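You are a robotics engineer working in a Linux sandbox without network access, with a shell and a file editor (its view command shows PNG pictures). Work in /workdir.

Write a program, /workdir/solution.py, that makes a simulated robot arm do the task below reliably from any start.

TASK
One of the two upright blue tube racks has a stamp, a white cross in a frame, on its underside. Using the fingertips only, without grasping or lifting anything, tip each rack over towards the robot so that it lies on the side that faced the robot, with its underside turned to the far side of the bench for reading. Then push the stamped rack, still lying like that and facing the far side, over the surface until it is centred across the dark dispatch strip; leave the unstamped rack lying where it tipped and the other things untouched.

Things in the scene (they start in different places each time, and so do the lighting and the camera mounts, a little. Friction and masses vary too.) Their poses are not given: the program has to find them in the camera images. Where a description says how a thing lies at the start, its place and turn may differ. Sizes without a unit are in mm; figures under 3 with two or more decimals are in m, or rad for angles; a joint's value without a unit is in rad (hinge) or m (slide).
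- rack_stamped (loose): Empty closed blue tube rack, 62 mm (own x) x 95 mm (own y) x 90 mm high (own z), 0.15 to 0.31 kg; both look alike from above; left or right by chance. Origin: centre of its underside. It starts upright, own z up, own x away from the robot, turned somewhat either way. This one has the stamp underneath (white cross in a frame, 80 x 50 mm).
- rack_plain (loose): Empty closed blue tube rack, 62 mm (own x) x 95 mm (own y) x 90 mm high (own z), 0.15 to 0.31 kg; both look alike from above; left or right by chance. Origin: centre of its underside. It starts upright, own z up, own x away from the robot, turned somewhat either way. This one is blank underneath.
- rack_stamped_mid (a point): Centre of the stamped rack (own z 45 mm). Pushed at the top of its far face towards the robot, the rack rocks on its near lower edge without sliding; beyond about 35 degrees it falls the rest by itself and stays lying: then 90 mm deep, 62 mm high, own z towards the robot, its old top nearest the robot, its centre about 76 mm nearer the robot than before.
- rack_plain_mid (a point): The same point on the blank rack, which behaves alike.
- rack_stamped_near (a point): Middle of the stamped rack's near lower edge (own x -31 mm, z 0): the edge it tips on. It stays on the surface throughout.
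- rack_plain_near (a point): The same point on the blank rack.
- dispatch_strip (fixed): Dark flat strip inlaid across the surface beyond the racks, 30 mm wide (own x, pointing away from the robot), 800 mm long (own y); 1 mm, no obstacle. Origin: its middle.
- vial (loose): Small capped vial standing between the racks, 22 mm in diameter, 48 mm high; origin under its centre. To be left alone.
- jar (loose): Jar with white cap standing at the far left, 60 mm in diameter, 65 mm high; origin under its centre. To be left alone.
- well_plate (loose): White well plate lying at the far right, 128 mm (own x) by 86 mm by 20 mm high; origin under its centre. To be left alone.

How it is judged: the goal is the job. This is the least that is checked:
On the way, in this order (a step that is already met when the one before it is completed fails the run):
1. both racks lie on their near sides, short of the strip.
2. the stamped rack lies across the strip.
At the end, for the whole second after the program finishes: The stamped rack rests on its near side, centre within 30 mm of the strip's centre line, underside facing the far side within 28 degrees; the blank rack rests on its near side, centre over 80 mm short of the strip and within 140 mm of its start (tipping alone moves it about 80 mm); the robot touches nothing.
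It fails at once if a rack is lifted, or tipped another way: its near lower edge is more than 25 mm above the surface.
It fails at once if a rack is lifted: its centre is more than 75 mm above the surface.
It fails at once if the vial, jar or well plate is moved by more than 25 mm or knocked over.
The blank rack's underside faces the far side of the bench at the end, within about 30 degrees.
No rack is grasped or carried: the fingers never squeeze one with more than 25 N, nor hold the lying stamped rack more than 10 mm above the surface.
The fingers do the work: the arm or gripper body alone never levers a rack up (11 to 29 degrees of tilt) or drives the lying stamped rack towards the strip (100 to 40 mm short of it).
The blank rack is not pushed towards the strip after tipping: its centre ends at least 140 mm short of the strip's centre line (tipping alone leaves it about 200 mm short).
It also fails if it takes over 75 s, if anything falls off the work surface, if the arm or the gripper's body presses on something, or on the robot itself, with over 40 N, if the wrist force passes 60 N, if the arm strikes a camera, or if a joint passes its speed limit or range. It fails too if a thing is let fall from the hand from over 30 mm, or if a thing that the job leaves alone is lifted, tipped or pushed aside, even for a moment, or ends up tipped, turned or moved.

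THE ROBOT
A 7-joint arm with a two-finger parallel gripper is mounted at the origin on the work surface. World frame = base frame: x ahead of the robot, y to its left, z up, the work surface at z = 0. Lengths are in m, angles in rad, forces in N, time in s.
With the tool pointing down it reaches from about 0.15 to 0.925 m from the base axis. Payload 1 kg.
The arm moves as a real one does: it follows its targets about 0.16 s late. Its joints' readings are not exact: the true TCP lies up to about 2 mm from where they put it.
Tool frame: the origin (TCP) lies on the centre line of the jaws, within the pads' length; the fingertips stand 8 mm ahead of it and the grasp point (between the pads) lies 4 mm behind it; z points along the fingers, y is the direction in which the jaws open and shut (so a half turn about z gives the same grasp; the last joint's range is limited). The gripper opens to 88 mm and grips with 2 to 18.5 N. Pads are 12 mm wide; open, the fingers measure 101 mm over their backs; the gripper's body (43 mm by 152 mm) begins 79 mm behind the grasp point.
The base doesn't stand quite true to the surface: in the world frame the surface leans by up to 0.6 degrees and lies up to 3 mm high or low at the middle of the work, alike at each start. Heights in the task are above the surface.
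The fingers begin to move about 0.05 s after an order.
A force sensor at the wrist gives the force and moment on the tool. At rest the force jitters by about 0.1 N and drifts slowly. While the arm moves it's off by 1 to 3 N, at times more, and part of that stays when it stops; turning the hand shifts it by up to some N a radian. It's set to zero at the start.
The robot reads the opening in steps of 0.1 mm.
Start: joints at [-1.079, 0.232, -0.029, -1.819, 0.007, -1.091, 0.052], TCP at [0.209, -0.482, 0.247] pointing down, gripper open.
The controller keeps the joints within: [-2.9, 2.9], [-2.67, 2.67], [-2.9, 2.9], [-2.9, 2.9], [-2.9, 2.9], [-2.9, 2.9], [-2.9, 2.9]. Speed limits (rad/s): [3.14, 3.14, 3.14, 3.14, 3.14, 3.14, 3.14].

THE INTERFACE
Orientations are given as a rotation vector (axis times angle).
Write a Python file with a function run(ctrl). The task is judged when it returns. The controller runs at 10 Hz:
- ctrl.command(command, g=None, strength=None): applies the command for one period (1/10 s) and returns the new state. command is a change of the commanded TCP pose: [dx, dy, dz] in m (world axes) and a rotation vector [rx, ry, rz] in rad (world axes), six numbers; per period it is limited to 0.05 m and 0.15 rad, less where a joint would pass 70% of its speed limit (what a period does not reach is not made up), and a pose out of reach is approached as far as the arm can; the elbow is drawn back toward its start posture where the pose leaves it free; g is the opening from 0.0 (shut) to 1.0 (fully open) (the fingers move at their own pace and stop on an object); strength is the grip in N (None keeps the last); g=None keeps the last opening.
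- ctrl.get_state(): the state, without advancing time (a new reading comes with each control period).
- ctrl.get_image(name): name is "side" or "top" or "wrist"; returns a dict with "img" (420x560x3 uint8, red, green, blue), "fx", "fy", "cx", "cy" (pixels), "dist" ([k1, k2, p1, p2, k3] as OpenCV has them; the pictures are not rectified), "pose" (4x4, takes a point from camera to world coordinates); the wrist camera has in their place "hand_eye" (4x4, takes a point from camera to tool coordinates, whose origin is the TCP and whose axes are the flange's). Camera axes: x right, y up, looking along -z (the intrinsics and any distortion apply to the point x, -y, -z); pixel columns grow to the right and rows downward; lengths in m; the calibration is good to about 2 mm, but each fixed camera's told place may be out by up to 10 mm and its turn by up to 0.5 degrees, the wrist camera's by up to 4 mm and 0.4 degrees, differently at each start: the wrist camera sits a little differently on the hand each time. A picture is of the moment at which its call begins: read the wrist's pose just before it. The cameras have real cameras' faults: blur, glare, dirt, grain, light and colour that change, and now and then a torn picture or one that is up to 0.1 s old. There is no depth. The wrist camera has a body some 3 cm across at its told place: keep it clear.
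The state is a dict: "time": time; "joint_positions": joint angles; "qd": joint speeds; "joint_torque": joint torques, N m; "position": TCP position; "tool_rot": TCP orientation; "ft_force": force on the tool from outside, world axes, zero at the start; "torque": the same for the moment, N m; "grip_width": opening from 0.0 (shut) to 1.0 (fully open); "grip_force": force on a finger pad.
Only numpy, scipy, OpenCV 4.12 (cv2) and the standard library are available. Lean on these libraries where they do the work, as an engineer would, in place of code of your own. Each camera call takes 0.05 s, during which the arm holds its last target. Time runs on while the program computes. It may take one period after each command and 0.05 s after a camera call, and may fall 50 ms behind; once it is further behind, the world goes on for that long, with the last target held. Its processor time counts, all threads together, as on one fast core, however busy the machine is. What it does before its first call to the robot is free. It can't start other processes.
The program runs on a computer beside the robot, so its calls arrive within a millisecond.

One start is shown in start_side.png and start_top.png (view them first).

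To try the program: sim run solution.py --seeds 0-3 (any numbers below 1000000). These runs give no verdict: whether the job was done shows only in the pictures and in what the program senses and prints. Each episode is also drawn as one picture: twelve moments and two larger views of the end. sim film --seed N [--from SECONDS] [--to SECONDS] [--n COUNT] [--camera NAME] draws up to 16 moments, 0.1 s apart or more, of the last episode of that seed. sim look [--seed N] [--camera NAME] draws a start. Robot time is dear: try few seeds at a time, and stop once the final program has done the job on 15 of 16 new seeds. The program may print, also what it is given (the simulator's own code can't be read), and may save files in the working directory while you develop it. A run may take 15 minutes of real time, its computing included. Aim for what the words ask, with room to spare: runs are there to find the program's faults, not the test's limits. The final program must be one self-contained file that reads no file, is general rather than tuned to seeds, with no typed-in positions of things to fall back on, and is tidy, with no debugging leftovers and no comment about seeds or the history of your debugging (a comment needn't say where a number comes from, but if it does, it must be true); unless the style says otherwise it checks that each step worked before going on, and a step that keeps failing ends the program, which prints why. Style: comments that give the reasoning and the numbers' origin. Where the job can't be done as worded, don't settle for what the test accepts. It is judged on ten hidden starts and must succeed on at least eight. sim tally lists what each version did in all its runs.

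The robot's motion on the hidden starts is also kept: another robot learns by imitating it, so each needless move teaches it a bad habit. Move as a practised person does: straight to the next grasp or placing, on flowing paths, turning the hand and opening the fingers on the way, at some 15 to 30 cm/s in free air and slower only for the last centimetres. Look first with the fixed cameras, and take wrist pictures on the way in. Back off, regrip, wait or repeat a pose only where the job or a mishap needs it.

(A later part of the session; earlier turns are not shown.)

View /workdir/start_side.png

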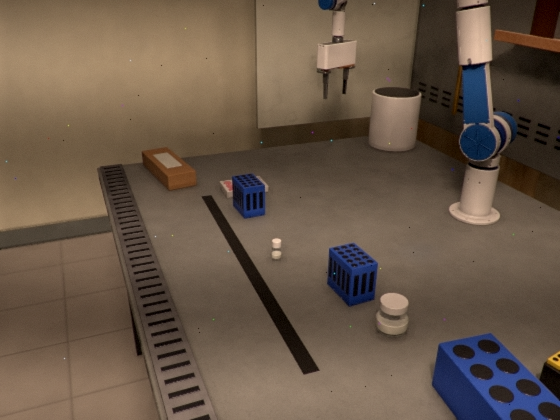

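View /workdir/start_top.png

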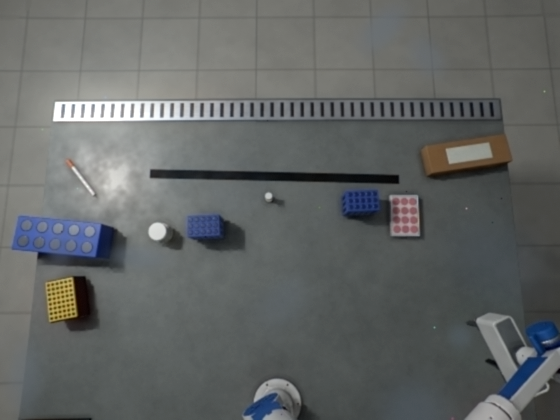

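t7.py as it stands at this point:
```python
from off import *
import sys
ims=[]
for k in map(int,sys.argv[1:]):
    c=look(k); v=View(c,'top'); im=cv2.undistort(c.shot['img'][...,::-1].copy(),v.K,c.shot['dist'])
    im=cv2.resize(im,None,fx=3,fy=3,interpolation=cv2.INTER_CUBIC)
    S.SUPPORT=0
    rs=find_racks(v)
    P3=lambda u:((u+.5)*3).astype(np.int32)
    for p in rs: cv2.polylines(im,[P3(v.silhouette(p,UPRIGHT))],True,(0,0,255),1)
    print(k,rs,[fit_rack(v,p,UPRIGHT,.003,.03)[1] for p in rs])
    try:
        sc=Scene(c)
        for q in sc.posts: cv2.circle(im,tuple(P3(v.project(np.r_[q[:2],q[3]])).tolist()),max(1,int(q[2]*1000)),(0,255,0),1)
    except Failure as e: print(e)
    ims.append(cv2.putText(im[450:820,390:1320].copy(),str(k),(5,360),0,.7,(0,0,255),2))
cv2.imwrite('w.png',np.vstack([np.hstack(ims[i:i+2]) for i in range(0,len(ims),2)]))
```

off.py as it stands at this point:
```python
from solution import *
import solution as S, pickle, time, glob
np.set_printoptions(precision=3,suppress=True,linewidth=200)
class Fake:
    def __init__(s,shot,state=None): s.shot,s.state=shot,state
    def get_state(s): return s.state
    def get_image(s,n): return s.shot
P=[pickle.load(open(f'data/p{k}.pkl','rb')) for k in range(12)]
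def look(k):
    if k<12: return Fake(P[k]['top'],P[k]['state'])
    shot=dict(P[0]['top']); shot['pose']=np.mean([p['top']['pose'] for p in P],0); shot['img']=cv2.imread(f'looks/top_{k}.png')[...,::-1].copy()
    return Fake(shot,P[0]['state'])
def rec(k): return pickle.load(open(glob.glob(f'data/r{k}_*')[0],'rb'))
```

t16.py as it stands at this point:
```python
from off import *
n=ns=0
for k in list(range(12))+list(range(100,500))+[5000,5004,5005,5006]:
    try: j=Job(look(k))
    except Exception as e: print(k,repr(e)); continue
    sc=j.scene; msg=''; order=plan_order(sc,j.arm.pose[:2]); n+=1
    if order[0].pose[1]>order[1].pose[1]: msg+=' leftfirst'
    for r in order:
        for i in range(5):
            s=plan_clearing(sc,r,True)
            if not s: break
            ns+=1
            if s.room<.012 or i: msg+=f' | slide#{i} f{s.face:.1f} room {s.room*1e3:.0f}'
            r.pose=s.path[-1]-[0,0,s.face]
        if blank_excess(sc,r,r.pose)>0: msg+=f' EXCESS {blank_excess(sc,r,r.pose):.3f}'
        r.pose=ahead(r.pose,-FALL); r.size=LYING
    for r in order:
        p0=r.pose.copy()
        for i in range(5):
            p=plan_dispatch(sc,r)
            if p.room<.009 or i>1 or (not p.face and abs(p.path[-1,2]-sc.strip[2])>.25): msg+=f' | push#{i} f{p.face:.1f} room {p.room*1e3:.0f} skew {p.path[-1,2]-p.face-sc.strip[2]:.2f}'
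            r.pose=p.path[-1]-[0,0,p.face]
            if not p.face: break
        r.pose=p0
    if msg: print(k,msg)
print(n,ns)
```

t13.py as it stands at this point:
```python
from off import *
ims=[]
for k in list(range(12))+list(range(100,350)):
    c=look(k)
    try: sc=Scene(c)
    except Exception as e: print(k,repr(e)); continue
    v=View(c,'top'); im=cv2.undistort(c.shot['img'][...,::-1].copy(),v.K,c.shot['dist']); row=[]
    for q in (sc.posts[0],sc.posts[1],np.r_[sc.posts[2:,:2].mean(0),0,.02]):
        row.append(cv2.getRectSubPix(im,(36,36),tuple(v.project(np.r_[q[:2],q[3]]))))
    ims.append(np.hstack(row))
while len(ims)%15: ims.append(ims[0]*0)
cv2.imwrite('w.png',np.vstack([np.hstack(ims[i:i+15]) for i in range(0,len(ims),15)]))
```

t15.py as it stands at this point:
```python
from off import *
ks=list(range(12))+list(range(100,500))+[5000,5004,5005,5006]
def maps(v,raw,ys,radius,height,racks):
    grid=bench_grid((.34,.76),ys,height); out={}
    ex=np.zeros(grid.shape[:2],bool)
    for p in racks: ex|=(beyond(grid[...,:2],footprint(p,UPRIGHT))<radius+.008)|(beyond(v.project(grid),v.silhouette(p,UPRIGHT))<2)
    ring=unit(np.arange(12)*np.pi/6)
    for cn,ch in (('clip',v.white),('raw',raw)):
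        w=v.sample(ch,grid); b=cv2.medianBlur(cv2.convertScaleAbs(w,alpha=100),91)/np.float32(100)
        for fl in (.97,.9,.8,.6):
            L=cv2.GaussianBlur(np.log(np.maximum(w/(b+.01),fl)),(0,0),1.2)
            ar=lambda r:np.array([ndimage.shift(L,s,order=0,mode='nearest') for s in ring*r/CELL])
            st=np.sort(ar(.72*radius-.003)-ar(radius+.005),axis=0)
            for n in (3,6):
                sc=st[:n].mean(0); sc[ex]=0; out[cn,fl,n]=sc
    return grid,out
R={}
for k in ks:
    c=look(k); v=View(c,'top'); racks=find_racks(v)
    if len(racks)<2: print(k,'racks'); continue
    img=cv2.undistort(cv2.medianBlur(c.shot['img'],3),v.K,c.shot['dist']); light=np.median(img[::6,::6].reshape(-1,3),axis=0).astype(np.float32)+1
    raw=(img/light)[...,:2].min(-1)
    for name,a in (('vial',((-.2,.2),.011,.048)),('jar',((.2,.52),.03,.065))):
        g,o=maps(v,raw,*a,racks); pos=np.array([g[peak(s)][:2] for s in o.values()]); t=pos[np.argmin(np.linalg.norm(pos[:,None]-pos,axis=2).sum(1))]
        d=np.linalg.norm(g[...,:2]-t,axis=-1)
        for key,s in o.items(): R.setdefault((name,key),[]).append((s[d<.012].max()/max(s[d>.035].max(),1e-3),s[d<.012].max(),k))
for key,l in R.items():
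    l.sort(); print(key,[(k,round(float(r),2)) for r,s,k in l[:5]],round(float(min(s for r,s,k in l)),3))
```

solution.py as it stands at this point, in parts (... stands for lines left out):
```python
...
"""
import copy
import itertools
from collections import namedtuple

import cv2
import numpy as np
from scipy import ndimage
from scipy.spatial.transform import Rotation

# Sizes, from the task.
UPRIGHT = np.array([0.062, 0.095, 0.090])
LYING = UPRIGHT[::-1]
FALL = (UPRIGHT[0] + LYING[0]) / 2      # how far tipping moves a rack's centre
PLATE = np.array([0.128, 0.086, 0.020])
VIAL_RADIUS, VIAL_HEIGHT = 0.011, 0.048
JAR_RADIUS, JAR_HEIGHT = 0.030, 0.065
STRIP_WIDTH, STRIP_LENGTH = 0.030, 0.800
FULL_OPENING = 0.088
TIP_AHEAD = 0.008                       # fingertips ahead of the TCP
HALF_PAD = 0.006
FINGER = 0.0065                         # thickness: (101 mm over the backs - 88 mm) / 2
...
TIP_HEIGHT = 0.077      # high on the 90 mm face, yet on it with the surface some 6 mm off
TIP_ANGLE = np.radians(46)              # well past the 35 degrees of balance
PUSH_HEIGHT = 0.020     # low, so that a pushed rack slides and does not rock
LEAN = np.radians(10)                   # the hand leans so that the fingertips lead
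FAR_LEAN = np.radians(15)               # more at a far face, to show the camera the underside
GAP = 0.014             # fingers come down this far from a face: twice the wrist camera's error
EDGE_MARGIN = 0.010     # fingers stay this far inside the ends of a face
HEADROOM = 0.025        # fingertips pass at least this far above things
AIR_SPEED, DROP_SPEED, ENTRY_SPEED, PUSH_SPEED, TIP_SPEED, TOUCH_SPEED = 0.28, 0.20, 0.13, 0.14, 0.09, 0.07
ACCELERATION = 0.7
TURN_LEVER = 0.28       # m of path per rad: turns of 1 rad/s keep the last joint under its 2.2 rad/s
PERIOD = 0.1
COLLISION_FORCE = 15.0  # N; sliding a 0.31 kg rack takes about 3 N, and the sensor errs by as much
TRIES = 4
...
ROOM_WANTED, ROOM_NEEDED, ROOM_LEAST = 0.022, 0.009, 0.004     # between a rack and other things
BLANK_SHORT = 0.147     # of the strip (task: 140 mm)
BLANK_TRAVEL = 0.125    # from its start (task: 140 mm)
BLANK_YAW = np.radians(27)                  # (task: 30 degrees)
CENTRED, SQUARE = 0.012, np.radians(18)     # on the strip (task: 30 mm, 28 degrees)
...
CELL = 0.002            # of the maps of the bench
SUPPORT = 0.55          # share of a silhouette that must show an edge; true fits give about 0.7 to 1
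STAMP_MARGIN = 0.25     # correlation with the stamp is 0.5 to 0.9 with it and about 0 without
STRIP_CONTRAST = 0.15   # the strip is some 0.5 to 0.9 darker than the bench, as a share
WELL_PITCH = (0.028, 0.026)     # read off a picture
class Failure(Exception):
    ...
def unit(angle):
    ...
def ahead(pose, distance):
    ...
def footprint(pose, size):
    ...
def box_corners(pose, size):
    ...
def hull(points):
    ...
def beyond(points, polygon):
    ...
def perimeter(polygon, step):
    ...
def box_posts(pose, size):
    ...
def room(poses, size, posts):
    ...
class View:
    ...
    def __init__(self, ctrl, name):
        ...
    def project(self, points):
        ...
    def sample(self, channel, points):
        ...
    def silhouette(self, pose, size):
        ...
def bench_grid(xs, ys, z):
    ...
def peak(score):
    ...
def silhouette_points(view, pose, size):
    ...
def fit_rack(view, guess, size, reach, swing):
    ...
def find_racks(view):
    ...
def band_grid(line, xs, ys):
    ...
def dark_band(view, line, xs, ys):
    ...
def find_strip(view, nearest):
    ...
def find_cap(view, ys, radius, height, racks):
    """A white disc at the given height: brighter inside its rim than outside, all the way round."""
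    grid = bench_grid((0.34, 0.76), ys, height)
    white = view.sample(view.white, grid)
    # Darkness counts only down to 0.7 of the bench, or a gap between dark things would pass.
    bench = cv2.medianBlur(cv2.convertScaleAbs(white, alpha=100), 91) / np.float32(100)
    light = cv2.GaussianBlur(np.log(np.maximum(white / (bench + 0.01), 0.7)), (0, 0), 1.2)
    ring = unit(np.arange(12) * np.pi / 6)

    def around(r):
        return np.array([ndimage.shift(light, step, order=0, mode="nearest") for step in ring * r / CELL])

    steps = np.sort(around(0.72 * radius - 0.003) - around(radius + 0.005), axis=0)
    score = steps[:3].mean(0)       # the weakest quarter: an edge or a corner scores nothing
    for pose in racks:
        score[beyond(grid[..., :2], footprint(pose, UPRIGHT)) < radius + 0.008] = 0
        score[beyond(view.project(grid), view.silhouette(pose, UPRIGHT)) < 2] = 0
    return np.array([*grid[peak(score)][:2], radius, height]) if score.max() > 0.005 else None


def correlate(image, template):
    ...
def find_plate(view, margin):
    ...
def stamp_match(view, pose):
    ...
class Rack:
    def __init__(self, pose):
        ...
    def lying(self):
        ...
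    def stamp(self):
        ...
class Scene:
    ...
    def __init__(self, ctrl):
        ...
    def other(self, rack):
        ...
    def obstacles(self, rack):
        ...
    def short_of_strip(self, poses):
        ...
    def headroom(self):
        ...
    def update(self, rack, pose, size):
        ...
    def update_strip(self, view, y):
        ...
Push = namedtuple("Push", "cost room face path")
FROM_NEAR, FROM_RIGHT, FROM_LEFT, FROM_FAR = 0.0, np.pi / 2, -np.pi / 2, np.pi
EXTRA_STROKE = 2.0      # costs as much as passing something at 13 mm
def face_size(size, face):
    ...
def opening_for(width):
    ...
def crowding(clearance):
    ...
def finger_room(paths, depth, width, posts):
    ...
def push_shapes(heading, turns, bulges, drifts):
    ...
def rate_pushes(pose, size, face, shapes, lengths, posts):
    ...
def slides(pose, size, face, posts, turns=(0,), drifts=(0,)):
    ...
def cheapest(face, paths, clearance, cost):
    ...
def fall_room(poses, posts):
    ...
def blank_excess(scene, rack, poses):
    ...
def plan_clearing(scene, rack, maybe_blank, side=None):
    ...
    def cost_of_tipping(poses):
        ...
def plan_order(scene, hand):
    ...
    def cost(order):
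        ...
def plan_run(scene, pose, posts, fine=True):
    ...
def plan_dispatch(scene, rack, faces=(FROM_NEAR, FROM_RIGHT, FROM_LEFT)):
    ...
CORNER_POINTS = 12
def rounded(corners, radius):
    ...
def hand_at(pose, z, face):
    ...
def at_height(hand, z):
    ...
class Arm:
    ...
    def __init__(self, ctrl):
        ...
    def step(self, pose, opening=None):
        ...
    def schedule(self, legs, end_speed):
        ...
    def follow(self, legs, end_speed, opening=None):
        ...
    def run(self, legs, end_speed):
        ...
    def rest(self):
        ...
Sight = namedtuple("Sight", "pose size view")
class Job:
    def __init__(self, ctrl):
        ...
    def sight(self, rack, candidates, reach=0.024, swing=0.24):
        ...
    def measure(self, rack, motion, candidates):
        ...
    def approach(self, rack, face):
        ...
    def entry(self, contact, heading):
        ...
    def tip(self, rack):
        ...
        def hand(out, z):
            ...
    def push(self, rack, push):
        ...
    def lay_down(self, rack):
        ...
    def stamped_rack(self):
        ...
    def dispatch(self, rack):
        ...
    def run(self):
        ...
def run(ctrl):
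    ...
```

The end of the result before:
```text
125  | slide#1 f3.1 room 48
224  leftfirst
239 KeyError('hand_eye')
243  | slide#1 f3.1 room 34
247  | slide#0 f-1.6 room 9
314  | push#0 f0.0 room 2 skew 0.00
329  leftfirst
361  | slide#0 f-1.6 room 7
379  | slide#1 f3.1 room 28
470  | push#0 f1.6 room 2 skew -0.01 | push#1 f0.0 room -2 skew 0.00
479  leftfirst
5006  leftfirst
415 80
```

```bash
cd /workdir; python3 t7.py 247 470 361 459; sim run solution.py --seeds 5000,5006 2>&1 | grep -v printed
```

View /workdir/w.png

```text
247 [array([ 0.583, -0.252, -0.125]), array([0.578, 0.227, 0.275])] [np.float64(1.0), np.float64(1.0)]
470 [array([ 0.503, -0.083, -0.095]), array([0.608, 0.045, 0.005])] [np.float64(1.0), np.float64(1.0)]
361 [array([ 0.603,  0.115, -0.19 ]), array([ 0.529, -0.019, -0.085])] [np.float64(0.9629629629629629), np.float64(1.0)]
459 [array([ 0.597, -0.203, -0.13 ]), array([0.551, 0.225, 0.23 ])] [np.float64(1.0), np.float64(1.0)]
seed 5000: ran (27.8 s, 0.1 s of it while the program computed)
  peaks (forces smoothed over 0.04 s; joint_speed as a share of its limit): {'wrist_N': 3.18, 'joint_speed': 0.41}
    Done: the stamped rack lies +4 mm short of the strip's centre line, -1 degrees from square; the blank one lies 239 mm short, turned -3 degrees.
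seed 5006: ran (20.86 s, 0.11 s of it while the program computed)
  peaks (forces smoothed over 0.04 s; joint_speed as a share of its limit): {'wrist_N': 4.54, 'joint_speed': 0.41}
    Done: the stamped rack lies +2 mm short of the strip's centre line, -1 degrees from square; the blank one lies 161 mm short, turned +5 degrees.
seed 5000 drawn, picture: /workdir/pics/film_40_5000.png
seed 5006 drawn, picture: /workdir/pics/film_40_5006.png
2 run
```

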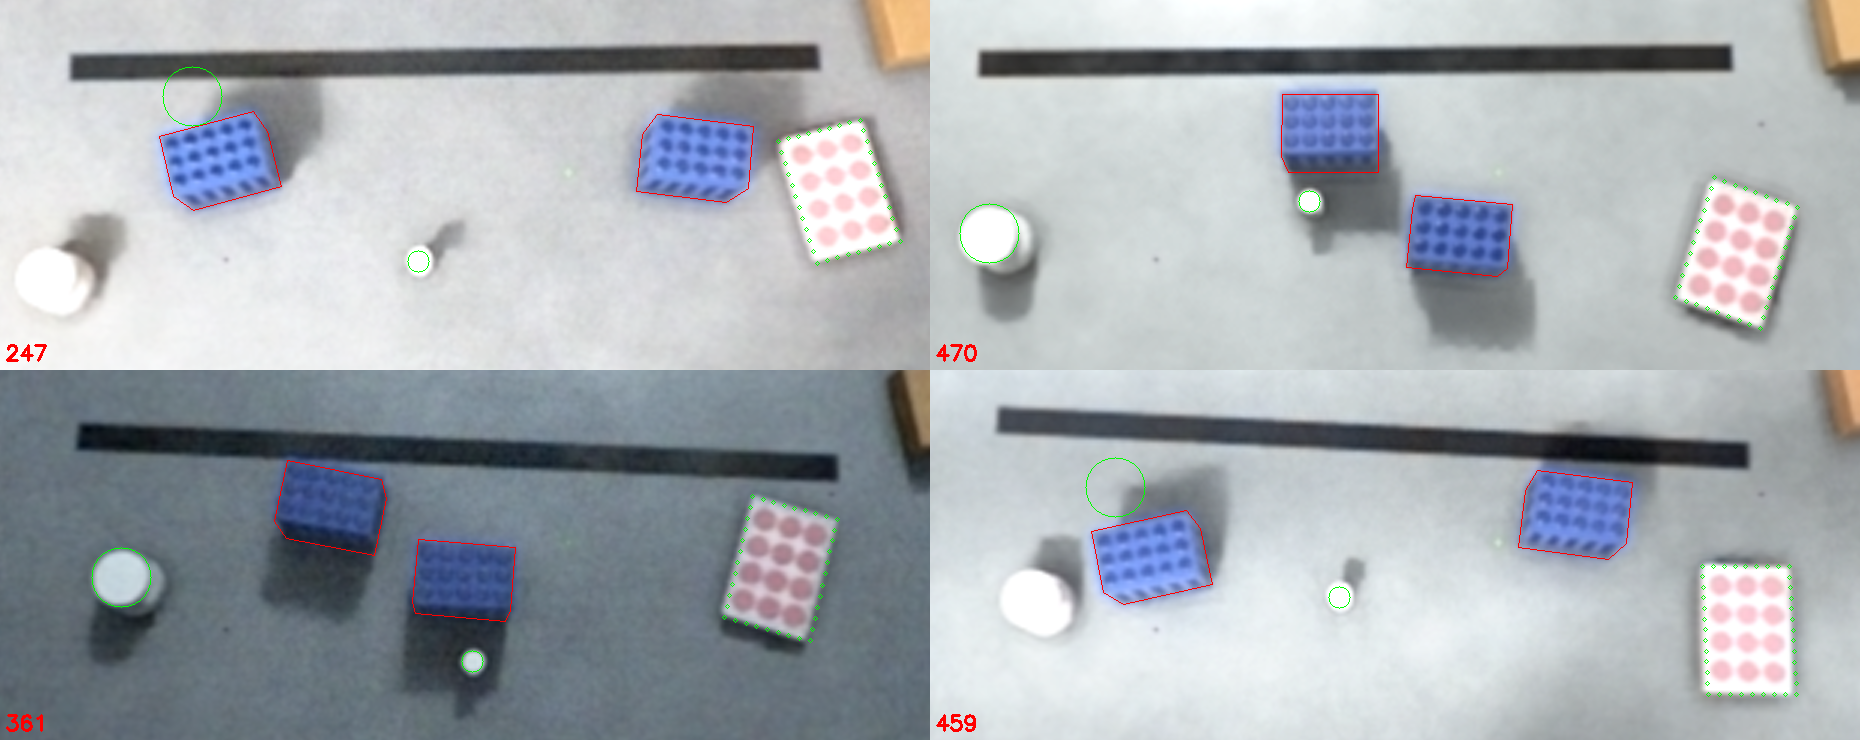

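```bash
cd /workdir; export OMP_NUM_THREADS=1 OPENBLAS_NUM_THREADS=1; python3 - <<'E'
s=open('t15.py').read()
s=s.replace("for cn,ch in (('clip',v.white),('raw',raw)):\n        w=v.sample(ch,grid)","for cn in (0,1.45,1.9):\n        w=v.sample(v.white,grid)")
s=s.replace("(.97,.9,.8,.6)","(1.,.95,.85)").replace("-ar(radius+.005),axis=0)","-(np.minimum(ar(radius+.005),ar(radius*cn+.003)) if cn else ar(radius+.005)),axis=0)")
s=s.replace("        d=np.linalg","""        if (k,name) in FIX:
            u=v.project(g); t=g[peak(-np.linalg.norm(u-FIX[k,name],axis=-1))][:2]
        d=np.linalg""").replace("R={}","R={};FIX={(247,'jar'):(130+52/3,150+279/3),(459,'jar'):(130+102/3,150+230/3),(5000,'vial'):(130+412/3,150+172/3)}").replace("d<.012","d<.015")
open('t15.py','w').write(s)
E
python3 t15.py
```

```text
('vial', (0, 1.0, 3)) [(239, 0.98), (470, 2.12), (307, 2.17), (256, 2.62), (247, 2.84)] 0.05
('vial', (0, 1.0, 6)) [(239, 1.61), (307, 1.78), (112, 1.83), (201, 1.85), (9, 1.88)] 0.051
('vial', (0, 0.95, 3)) [(239, 0.75), (307, 2.24), (470, 2.55), (256, 2.71), (299, 2.83)] 0.052
('vial', (0, 0.95, 6)) [(239, 1.19), (307, 1.76), (243, 1.77), (112, 1.88), (201, 1.93)] 0.073
('vial', (0, 0.85, 3)) [(239, 0.74), (307, 2.15), (299, 2.18), (243, 2.64), (256, 2.72)] 0.052
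('vial', (0, 0.85, 6)) [(239, 1.16), (243, 1.45), (307, 1.68), (112, 1.89), (305, 1.9)] 0.075
('vial', (1.45, 1.0, 3)) [(239, 1.0), (470, 1.74), (307, 1.94), (256, 2.22), (112, 2.33)] 0.055
('vial', (1.45, 1.0, 6)) [(112, 1.35), (201, 1.39), (276, 1.42), (9, 1.43), (470, 1.61)] 0.056
('vial', (1.45, 0.95, 3)) [(239, 0.69), (307, 2.02), (470, 2.07), (243, 2.22), (256, 2.34)] 0.067
('vial', (1.45, 0.95, 6)) [(239, 1.25), (112, 1.43), (201, 1.47), (276, 1.53), (9, 1.56)] 0.084
('vial', (1.45, 0.85, 3)) [(239, 0.67), (243, 1.9), (307, 1.98), (299, 2.24), (256, 2.39)] 0.067
('vial', (1.45, 0.85, 6)) [(243, 1.2), (239, 1.22), (9, 1.44), (112, 1.44), (201, 1.48)] 0.086
('vial', (1.9, 1.0, 3)) [(470, 1.25), (239, 1.34), (112, 1.59), (467, 1.59), (201, 1.67)] 0.06
('vial', (1.9, 1.0, 6)) [(112, 0.97), (201, 1.02), (276, 1.13), (9, 1.13), (470, 1.16)] 0.061
('vial', (1.9, 0.95, 3)) [(239, 0.88), (470, 1.5), (112, 1.67), (467, 1.72), (307, 1.74)] 0.079
('vial', (1.9, 0.95, 6)) [(112, 1.0), (201, 1.05), (276, 1.18), (9, 1.21), (243, 1.34)] 0.09
('vial', (1.9, 0.85, 3)) [(239, 0.87), (243, 1.52), (112, 1.69), (307, 1.71), (467, 1.74)] 0.079
('vial', (1.9, 0.85, 6)) [(112, 1.0), (201, 1.05), (243, 1.08), (9, 1.11), (276, 1.18)] 0.097
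('jar', (0, 1.0, 3)) [(459, 0.75), (239, 1.81), (11, 2.02), (229, 2.22), (247, 2.93)] 0.025
('jar', (0, 1.0, 6)) [(459, 1.19), (247, 1.38), (229, 1.88), (495, 2.03), (118, 2.26)] 0.035
('jar', (0, 0.95, 3)) [(459, 0.64), (247, 1.68), (239, 1.85), (11, 2.0), (229, 2.11)] 0.028
('jar', (0, 0.95, 6)) [(459, 0.94), (247, 1.41), (229, 1.79), (495, 2.12), (118, 2.35)] 0.042
('jar', (0, 0.85, 3)) [(459, 0.63), (247, 0.87), (239, 1.86), (11, 1.98), (229, 2.11)] 0.028
('jar', (0, 0.85, 6)) [(459, 0.73), (247, 0.75), (229, 1.6), (495, 2.09), (118, 2.26)] 0.042
('jar', (1.45, 1.0, 3)) [(459, 2.31), (495, 2.33), (11, 2.42), (258, 2.53), (118, 2.68)] 0.048
('jar', (1.45, 1.0, 6)) [(495, 1.44), (258, 1.64), (247, 1.65), (459, 1.69), (118, 1.8)] 0.05
('jar', (1.45, 0.95, 3)) [(459, 1.49), (495, 2.33), (229, 2.45), (247, 2.57), (11, 2.59)] 0.058
('jar', (1.45, 0.95, 6)) [(459, 1.17), (495, 1.46), (258, 1.63), (229, 1.84), (247, 1.85)] 0.066
('jar', (1.45, 0.85, 3)) [(459, 1.16), (247, 1.54), (229, 2.2), (495, 2.26), (258, 2.61)] 0.058
('jar', (1.45, 0.85, 6)) [(459, 0.75), (247, 0.81), (495, 1.45), (258, 1.5), (229, 1.55)] 0.068
('jar', (1.9, 1.0, 3)) [(258, 1.97), (495, 2.11), (459, 2.25), (118, 2.38), (11, 2.46)] 0.051
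('jar', (1.9, 1.0, 6)) [(495, 1.35), (258, 1.43), (247, 1.58), (414, 1.67), (459, 1.69)] 0.053
('jar', (1.9, 0.95, 3)) [(459, 1.47), (11, 1.88), (258, 2.0), (495, 2.11), (247, 2.11)] 0.06
('jar', (1.9, 0.95, 6)) [(459, 1.16), (495, 1.37), (258, 1.41), (247, 1.62), (414, 1.71)] 0.064
('jar', (1.9, 0.85, 3)) [(459, 1.02), (247, 1.49), (11, 1.89), (495, 1.91), (258, 1.97)] 0.06
('jar', (1.9, 0.85, 6)) [(459, 0.69), (247, 0.76), (258, 1.28), (495, 1.35), (229, 1.55)] 0.064
```

```bash
cd /workdir; python3 - <<'E'
s=open('solution.py').read()
def rep(a,b):
    global s
    assert s.count(a)==1,a
    s=s.replace(a,b)
rep("# Darkness counts only down to 0.7 of the bench, or a gap between dark things would pass.","# Whatever is darker than the bench counts as bench, or a gap between dark things would pass.")
rep("(bench + 0.01), 0.7)","(bench + 0.01), 1)")
rep('''    steps = np.sort(around(0.72 * radius - 0.003) - around(radius + 0.005), axis=0)
''','''    # In glare the glass below the cap burns white too, so a second ring is tried beyond it.
    outside = np.minimum(around(radius + 0.005), around(1.45 * radius + 0.003))
    steps = np.sort(around(0.72 * radius - 0.003) - outside, axis=0)
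''')
open('solution.py','w').write(s)
E
sim run dev.py --seeds 5000 | grep -v printed; cat > t17.py <<'E'
from off import *
import sys
r=rec(int(sys.argv[1])); e=r['log'][0]; c=Fake(e['shot'],e['state']); v=View(c,'top'); sc=Scene(c); print(sc.posts[:2],[x.pose for x in sc.racks],sc.strip)
im=cv2.resize(cv2.undistort(c.shot['img'][...,::-1].copy(),v.K,c.shot['dist']),None,fx=3,fy=3)
for q in sc.posts: cv2.circle(im,tuple(((v.project(np.r_[q[:2],q[3]])+.5)*3).astype(int).tolist()),max(1,int(q[2]*1000)),(0,255,0),1)
cv2.imwrite('w.png',im[450:820,390:1320])
E
python3 t17.py 14;  python3 t16.py
```

View /workdir/w.png

```text
seed 5000: ran (28.27 s, 0.12 s of it while the program computed)
  peaks (forces smoothed over 0.04 s; joint_speed as a share of its limit): {'wrist_N': 3.16, 'joint_speed': 0.41}
    0.2-3.0 approach [ 0.6332 -0.1698 -0.28  ] -> [ 0.6299 -0.1735 -0.3625]  
    3.0-5.4 approach [ 0.6299 -0.1735 -0.3625] -> [ 0.6284 -0.1757 -0.3525]  
      push face -1.57 room 11 cost 6.5 to [ 0.604  -0.2194 -0.2478]
    5.4-7.7 push [ 0.6284 -0.1757 -0.3525] -> [ 0.6051 -0.2175 -0.2603]  
    7.7-10.0 approach [ 0.6051 -0.2175 -0.2603] -> [ 0.6073 -0.2157 -0.2828]  
    10.0-12.1 tip [ 0.6073 -0.2157 -0.2828] -> [ 0.5306 -0.1967 -0.2703] lying [0.81 0.79 0.8 ]
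    12.1-14.2 approach [ 0.5255  0.174  -0.035 ] -> [ 0.5218  0.1773 -0.05  ]  
    14.2-16.3 tip [ 0.5218  0.1773 -0.05  ] -> [ 0.4432  0.1799 -0.05  ] lying [-0.03 -0.   -0.02]
    16.3-19.0 approach [ 0.5306 -0.1967 -0.2703] -> [ 0.5261 -0.1982 -0.2603] lying 
      push face 1.57 room 42 cost 6.9 to [ 0.5519 -0.1016 -0.2603]
    19.0-21.3 push [ 0.5261 -0.1982 -0.2603] -> [ 0.5519 -0.1027 -0.2603] lying 
    21.3-23.6 approach [ 0.5519 -0.1027 -0.2603] -> [ 0.5534 -0.1012 -0.2603] lying 
      push face 0.00 room 25 cost 2.9 to [ 0.6924 -0.1166  0.04  ]
    23.6-26.5 push [ 0.5534 -0.1012 -0.2603] -> [ 0.6909 -0.117   0.03  ] lying 
    Done: the stamped rack lies +4 mm short of the strip's centre line, -1 degrees from square; the blank one lies 239 mm short, turned -3 degrees.
    record 14
seed 5000 drawn, picture: /workdir/pics/film_41_5000.png
1 run
[[ 0.678 -0.2    0.011  0.048]
 [ 0.48   0.384  0.03   0.065]] [array([ 0.529,  0.178, -0.035]), array([ 0.633, -0.17 , -0.28 ])] [0.703 0.    0.04 ]
125  | slide#1 f3.1 room 46
224  leftfirst
239 KeyError('hand_eye')
243  | slide#1 f3.1 room 41
314  | push#0 f-1.6 room 4 skew -0.03
329  leftfirst
361  | slide#0 f-1.6 room 7
379  | slide#1 f3.1 room 28
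470  | push#0 f1.6 room -0 skew -0.01 | push#1 f0.0 room -2 skew 0.00
479  leftfirst
5006  leftfirst
415 79
```

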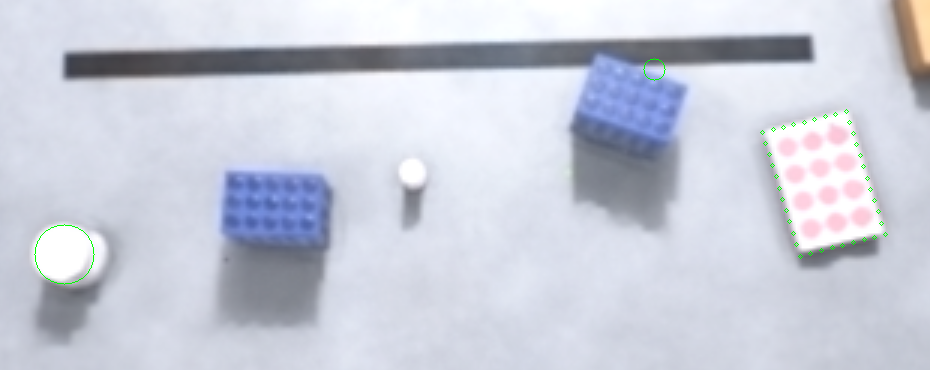

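```bash
cd /workdir; python3 - <<'E'
s=open('solution.py').read()
def rep(a,b):
    global s
    assert s.count(a)==1,a
    s=s.replace(a,b)
rep('''    grid = bench_grid((0.34, 0.76), ys, height)
    white''','''    pad = 45        # cells mapped beyond the search, for the filters' sake
    grid = bench_grid((0.34 - pad * CELL, 0.76 + pad * CELL), (ys[0] - pad * CELL, ys[1] + pad * CELL), height)
    white''')
rep('alpha=100), 91)','alpha=100), 2 * pad + 1)')
rep('''    ring = unit(np.arange(12) * np.pi / 6)

    def around(r):
        return np.array([ndimage.shift(light, step, order=0, mode="nearest") for step in ring * r / CELL])
''','''    inner = np.s_[pad:-pad, pad:-pad]
    grid, ring = grid[inner], unit(np.arange(12) * np.pi / 6)

    def around(r):
        return np.array([np.roll(light, step, (0, 1))[inner] for step in np.rint(ring * r / CELL).astype(int)])
''')
rep('from scipy import ndimage\n','')
open('solution.py','w').write(s)
E
export OMP_NUM_THREADS=1 OPENBLAS_NUM_THREADS=1; python3 t17.py 14
cat > t13.py <<'E'
from off import *
ims=[]; shots=[look(k) for k in list(range(12))+list(range(100,500))+[5000,5004,5005,5006]]+[Fake(rec(k)['log'][0]['shot'],None) for k in range(15)]
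for c in shots:
    v=View(c,'top'); r=find_racks(v); im=cv2.undistort(c.shot['img'][...,::-1].copy(),v.K,c.shot['dist'])
    ims.append(np.hstack([cv2.getRectSubPix(im,(32,32),tuple(v.project(np.r_[q[:2],q[3]]))) for q in (find_cap(v,(-.2,.2),.011,.048,r),find_cap(v,(.2,.52),.03,.065,r))]))
print(len(ims))
while len(ims)%18: ims.append(ims[0]*0)
cv2.imwrite('w.png',cv2.resize(np.vstack([np.hstack(ims[i:i+18]) for i in range(0,len(ims),18)]),None,fx=1.5,fy=1.5))
E
python3 t13.py
```

View /workdir/w.png

```text
[[0.568 0.046 0.011 0.048]
 [0.48  0.384 0.03  0.065]] [array([ 0.529,  0.178, -0.035]), array([ 0.633, -0.17 , -0.28 ])] [0.703 0.    0.04 ]
431
```

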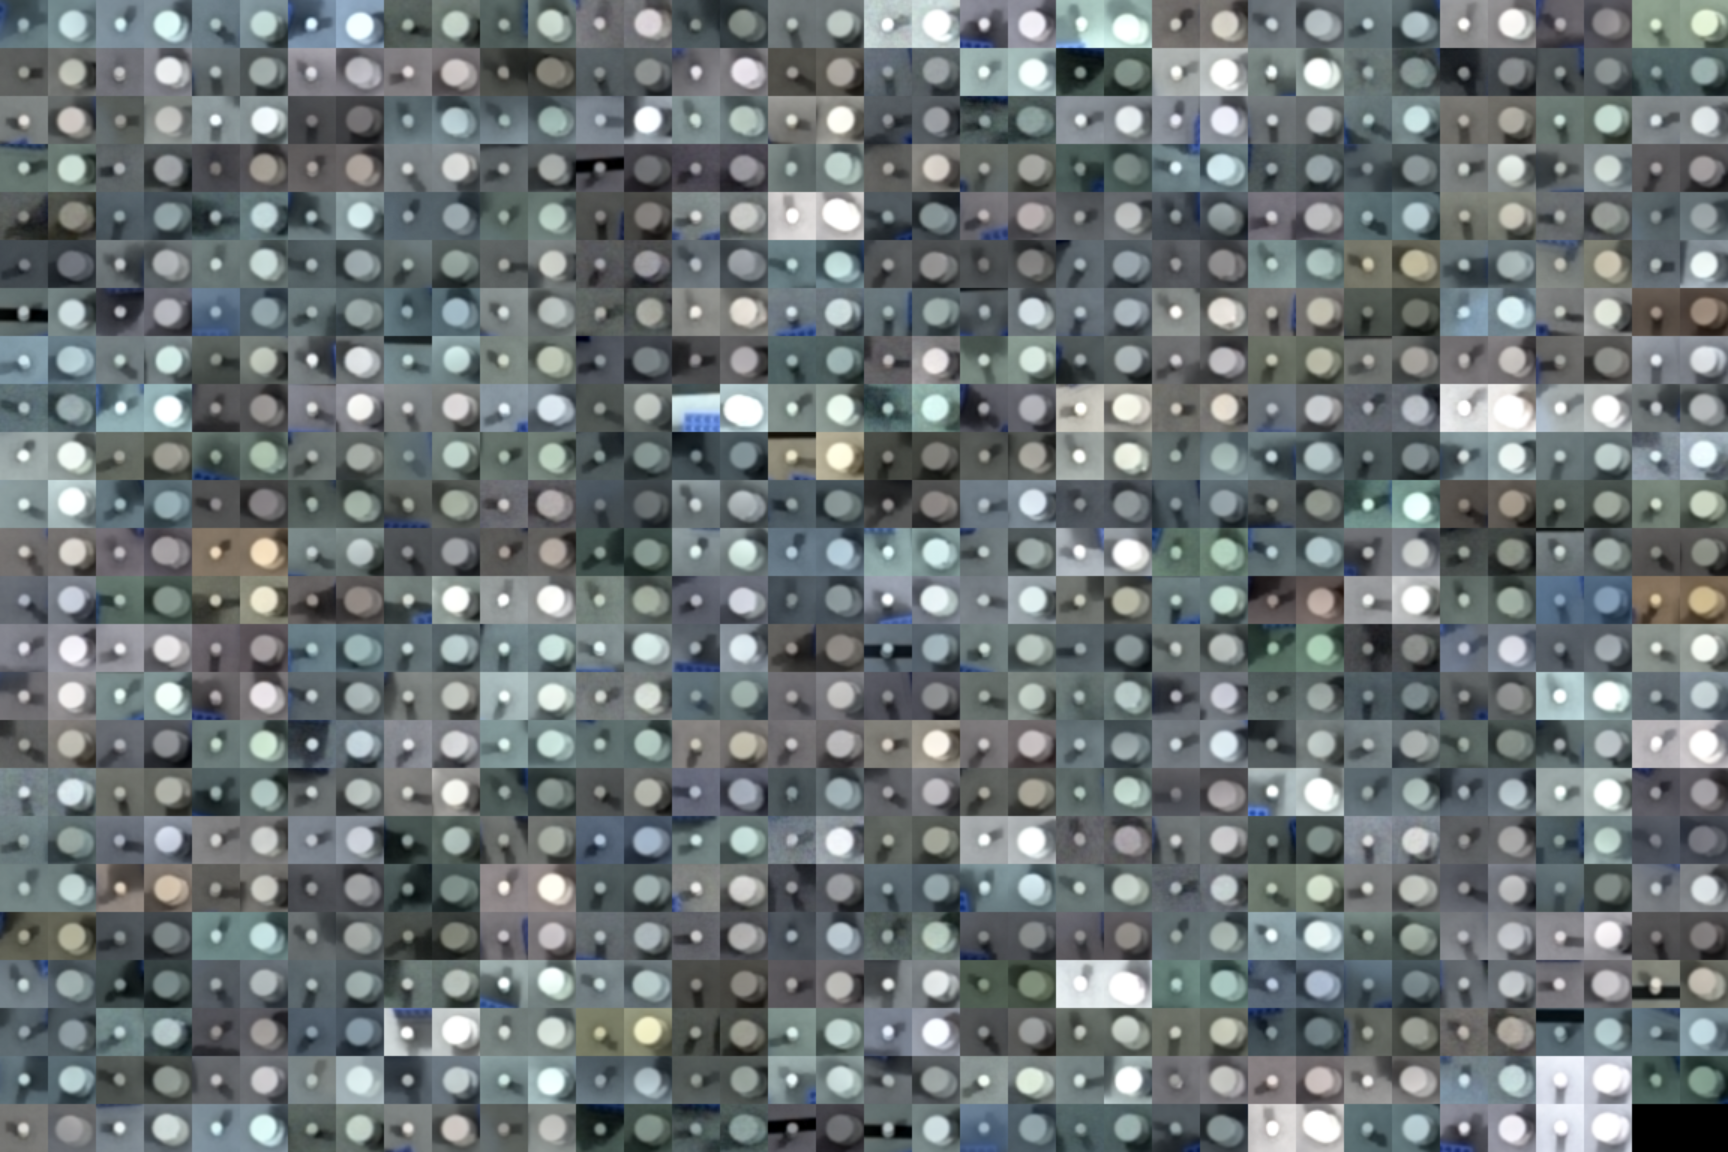

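```bash
cd /workdir; sim run solution.py --seeds 7000-7007 2>&1 | grep -v -E "printed|drawn"; sim run solution.py --seeds 7008-7015 2>&1 | grep -v -E "printed|drawn"; sim tally | tail -2
python3 - <<'E'
import cv2,glob,numpy as np
a=[cv2.imread(glob.glob(f'pics/film_*_{s}.png')[0]) for s in range(7000,7016)]
t=[cv2.putText(np.hstack([cv2.resize(i[675:,:600],(300,225)),cv2.resize(i[780:1020,700:1140],(412,225)),cv2.resize(i[500:610,940:1060],(245,225),interpolation=cv2.INTER_CUBIC)]),str(s),(5,20),0,.7,(0,0,255),2) for s,i in zip(range(7000,7016),a)]
cv2.imwrite('w.png',np.vstack([np.hstack(t[i:i+2]) for i in range(0,16,2)]))
E
```

View /workdir/w.png

```text
seed 7000: ran (15.98 s, 0.13 s of it while the program computed)
  peaks (forces smoothed over 0.04 s; joint_speed as a share of its limit): {'wrist_N': 2.49, 'joint_speed': 0.19}
    Done: the stamped rack lies +1 mm short of the strip's centre line, -0 degrees from square; the blank one lies 290 mm short, turned +2 degrees.
seed 7001: ran (15.18 s, 0.13 s of it while the program computed)
  peaks (forces smoothed over 0.04 s; joint_speed as a share of its limit): {'wrist_N': 4.89, 'joint_speed': 0.31}
    Done: the stamped rack lies -4 mm short of the strip's centre line, +0 degrees from square; the blank one lies 220 mm short, turned -18 degrees.
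seed 7002: ran (15.45 s, 0.1 s of it while the program computed)
  peaks (forces smoothed over 0.04 s; joint_speed as a share of its limit): {'wrist_N': 3.92, 'joint_speed': 0.33}
    Done: the stamped rack lies -1 mm short of the strip's centre line, -0 degrees from square; the blank one lies 235 mm short, turned +3 degrees.
seed 7003: ran (14.76 s, 0.11 s of it while the program computed)
  peaks (forces smoothed over 0.04 s; joint_speed as a share of its limit): {'wrist_N': 4.13, 'joint_speed': 0.18}
    Done: the stamped rack lies -4 mm short of the strip's centre line, +0 degrees from square; the blank one lies 223 mm short, turned +10 degrees.
seed 7004: ran (15.83 s, 0.08 s of it while the program computed)
  peaks (forces smoothed over 0.04 s; joint_speed as a share of its limit): {'wrist_N': 2.87, 'joint_speed': 0.17}
    Done: the stamped rack lies +0 mm short of the strip's centre line, -0 degrees from square; the blank one lies 237 mm short, turned +7 degrees.
seed 7005: ran (18.71 s, 0.11 s of it while the program computed)
  peaks (forces smoothed over 0.04 s; joint_speed as a share of its limit): {'wrist_N': 3.03, 'joint_speed': 0.16}
    Done: the stamped rack lies -2 mm short of the strip's centre line, +0 degrees from square; the blank one lies 200 mm short, turned +14 degrees.
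seed 7006: ran (20.95 s, 0.1 s of it while the program computed)
  peaks (forces smoothed over 0.04 s; joint_speed as a share of its limit): {'wrist_N': 6.33, 'joint_speed': 0.39}
    Done: the stamped rack lies +0 mm short of the strip's centre line, +0 degrees from square; the blank one lies 173 mm short, turned +13 degrees.
seed 7007: ran (15.55 s, 0.1 s of it while the program computed)
  peaks (forces smoothed over 0.04 s; joint_speed as a share of its limit): {'wrist_N': 3.02, 'joint_speed': 0.34}
    Done: the stamped rack lies +3 mm short of the strip's centre line, -0 degrees from square; the blank one lies 323 mm short, turned -1 degrees.
8 run
seed 7008: ran (14.65 s, 0.1 s of it while the program computed)
  peaks (forces smoothed over 0.04 s; joint_speed as a share of its limit): {'wrist_N': 1.71, 'joint_speed': 0.31}
    Done: the stamped rack lies -1 mm short of the strip's centre line, +0 degrees from square; the blank one lies 176 mm short, turned +9 degrees.
seed 7009: ran (18.15 s, 0.15 s of it while the program computed)
  peaks (forces smoothed over 0.04 s; joint_speed as a share of its limit): {'wrist_N': 2.34, 'joint_speed': 0.29}
    Done: the stamped rack lies -1 mm short of the strip's centre line, +1 degrees from square; the blank one lies 201 mm short, turned +21 degrees.
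seed 7010: ran (14.95 s, 0.1 s of it while the program computed)
  peaks (forces smoothed over 0.04 s; joint_speed as a share of its limit): {'wrist_N': 3.02, 'joint_speed': 0.3}
    Done: the stamped rack lies +2 mm short of the strip's centre line, +0 degrees from square; the blank one lies 263 mm short, turned -12 degrees.
seed 7011: ran (14.65 s, 0.1 s of it while the program computed)
  peaks (forces smoothed over 0.04 s; joint_speed as a share of its limit): {'wrist_N': 5.79, 'joint_speed': 0.26}
    Done: the stamped rack lies +1 mm short of the strip's centre line, -1 degrees from square; the blank one lies 161 mm short, turned -25 degrees.
seed 7012: ran (14.55 s, 0.1 s of it while the program computed)
  peaks (forces smoothed over 0.04 s; joint_speed as a share of its limit): {'wrist_N': 6.31, 'joint_speed': 0.31}
    Done: the stamped rack lies -1 mm short of the strip's centre line, -1 degrees from square; the blank one lies 307 mm short, turned +14 degrees.
seed 7013: ran (14.55 s, 0.1 s of it while the program computed)
  peaks (forces smoothed over 0.04 s; joint_speed as a share of its limit): {'wrist_N': 4.47, 'joint_speed': 0.22}
    Done: the stamped rack lies -3 mm short of the strip's centre line, -0 degrees from square; the blank one lies 201 mm short, turned -12 degrees.
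seed 7014: ran (17.22 s, 0.17 s of it while the program computed)
  peaks (forces smoothed over 0.04 s; joint_speed as a share of its limit): {'wrist_N': 5.12, 'joint_speed': 0.3}
    Done: the stamped rack lies -1 mm short of the strip's centre line, +1 degrees from square; the blank one lies 264 mm short, turned -6 degrees.
seed 7015: ran (14.06 s, 0.11 s of it while the program computed)
  peaks (forces smoothed over 0.04 s; joint_speed as a share of its limit): {'wrist_N': 2.69, 'joint_speed': 0.3}
    Done: the stamped rack lies -0 mm short of the strip's centre line, -0 degrees from square; the blank one lies 266 mm short, turned -14 degrees.
8 run
version 6, solution.py: 2 runs, on seeds 5000,5006; peak wrist force 4 N, highest fall 2 mm, largest shift of a thing to be left alone 0 mm
version 7, solution.py as it stands: 16 runs, on seeds 7000-7015; peak wrist force 6 N, highest fall 3 mm, largest shift of a thing to be left alone 0 mm
```

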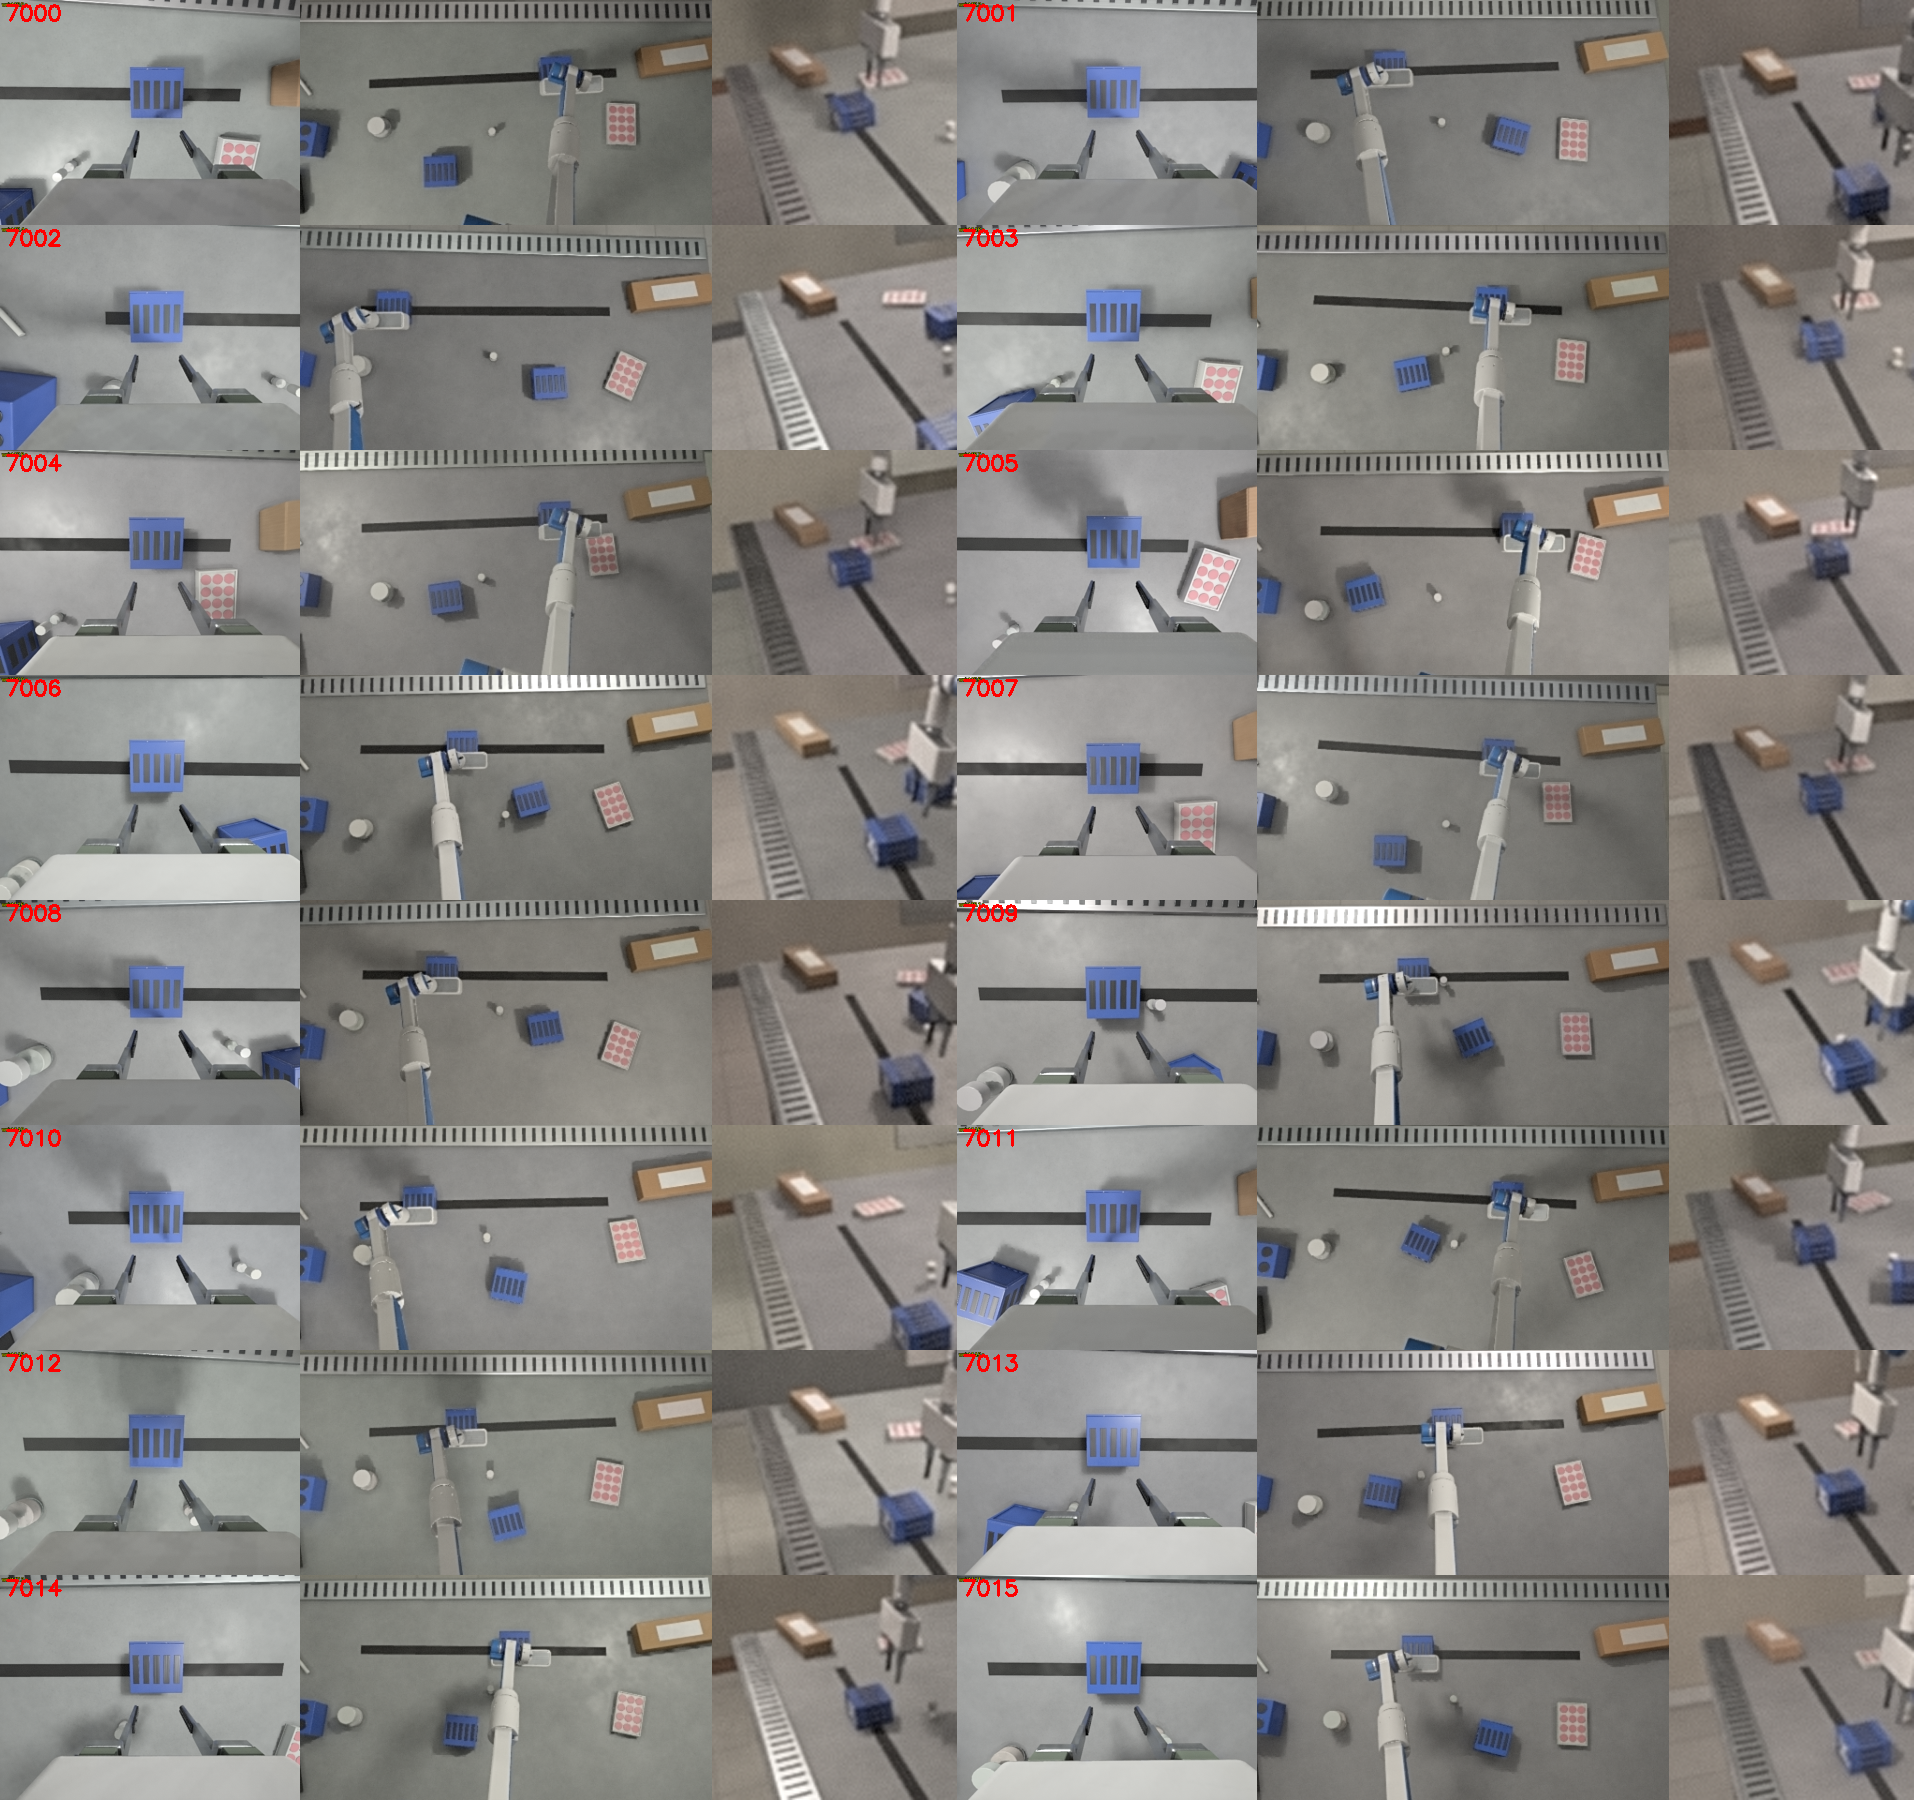

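```bash
cd /workdir; grep -n -i -E "seed|debug|open\(|pickle|print\(|KL|RIM\b" solution.py; wc -l solution.py; python3 - <<'E'
import ast,re
s=open('solution.py').read(); t=ast.parse(s)
names=[n.name for n in ast.walk(t) if isinstance(n,(ast.FunctionDef,ast.ClassDef))]+re.findall(r'\b[A-Z_]{3,}\b',s)
print('used once:',{n for n in names if len(re.findall(r'\b'+n+r'\b',s))<2})
E
sim tally | tail -1
```

```text
81:def footprint(pose, size):
87:    return np.c_[np.tile(footprint(pose, size), (2, 1)), np.repeat([0, size[2]], 4)]
108:    rim = perimeter(footprint(pose, size), 0.012)
109:    return np.c_[rim, np.tile([0.002, size[2]], (len(rim), 1))]
259:    """A white disc at the given height: brighter inside its rim than outside, all the way round."""
277:        score[beyond(grid[..., :2], footprint(pose, UPRIGHT)) < radius + 0.008] = 0
792:        print(f"Done: {result}; the blank one lies {1000 * self.scene.short_of_strip(blank):.0f} mm short, "
800:        print(f"Stopped: {failure}.")
800 solution.py
used once: {'INTER_LINEAR', 'TCP', 'MORPH_TOPHAT', 'ZYX', 'BORDER_REPLICATE', 'MORPH_CLOSE'}
version 7, solution.py as it stands: 16 runs, on seeds 7000-7015; peak wrist force 6 N, highest fall 3 mm, largest shift of a thing to be left alone 0 mm
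```

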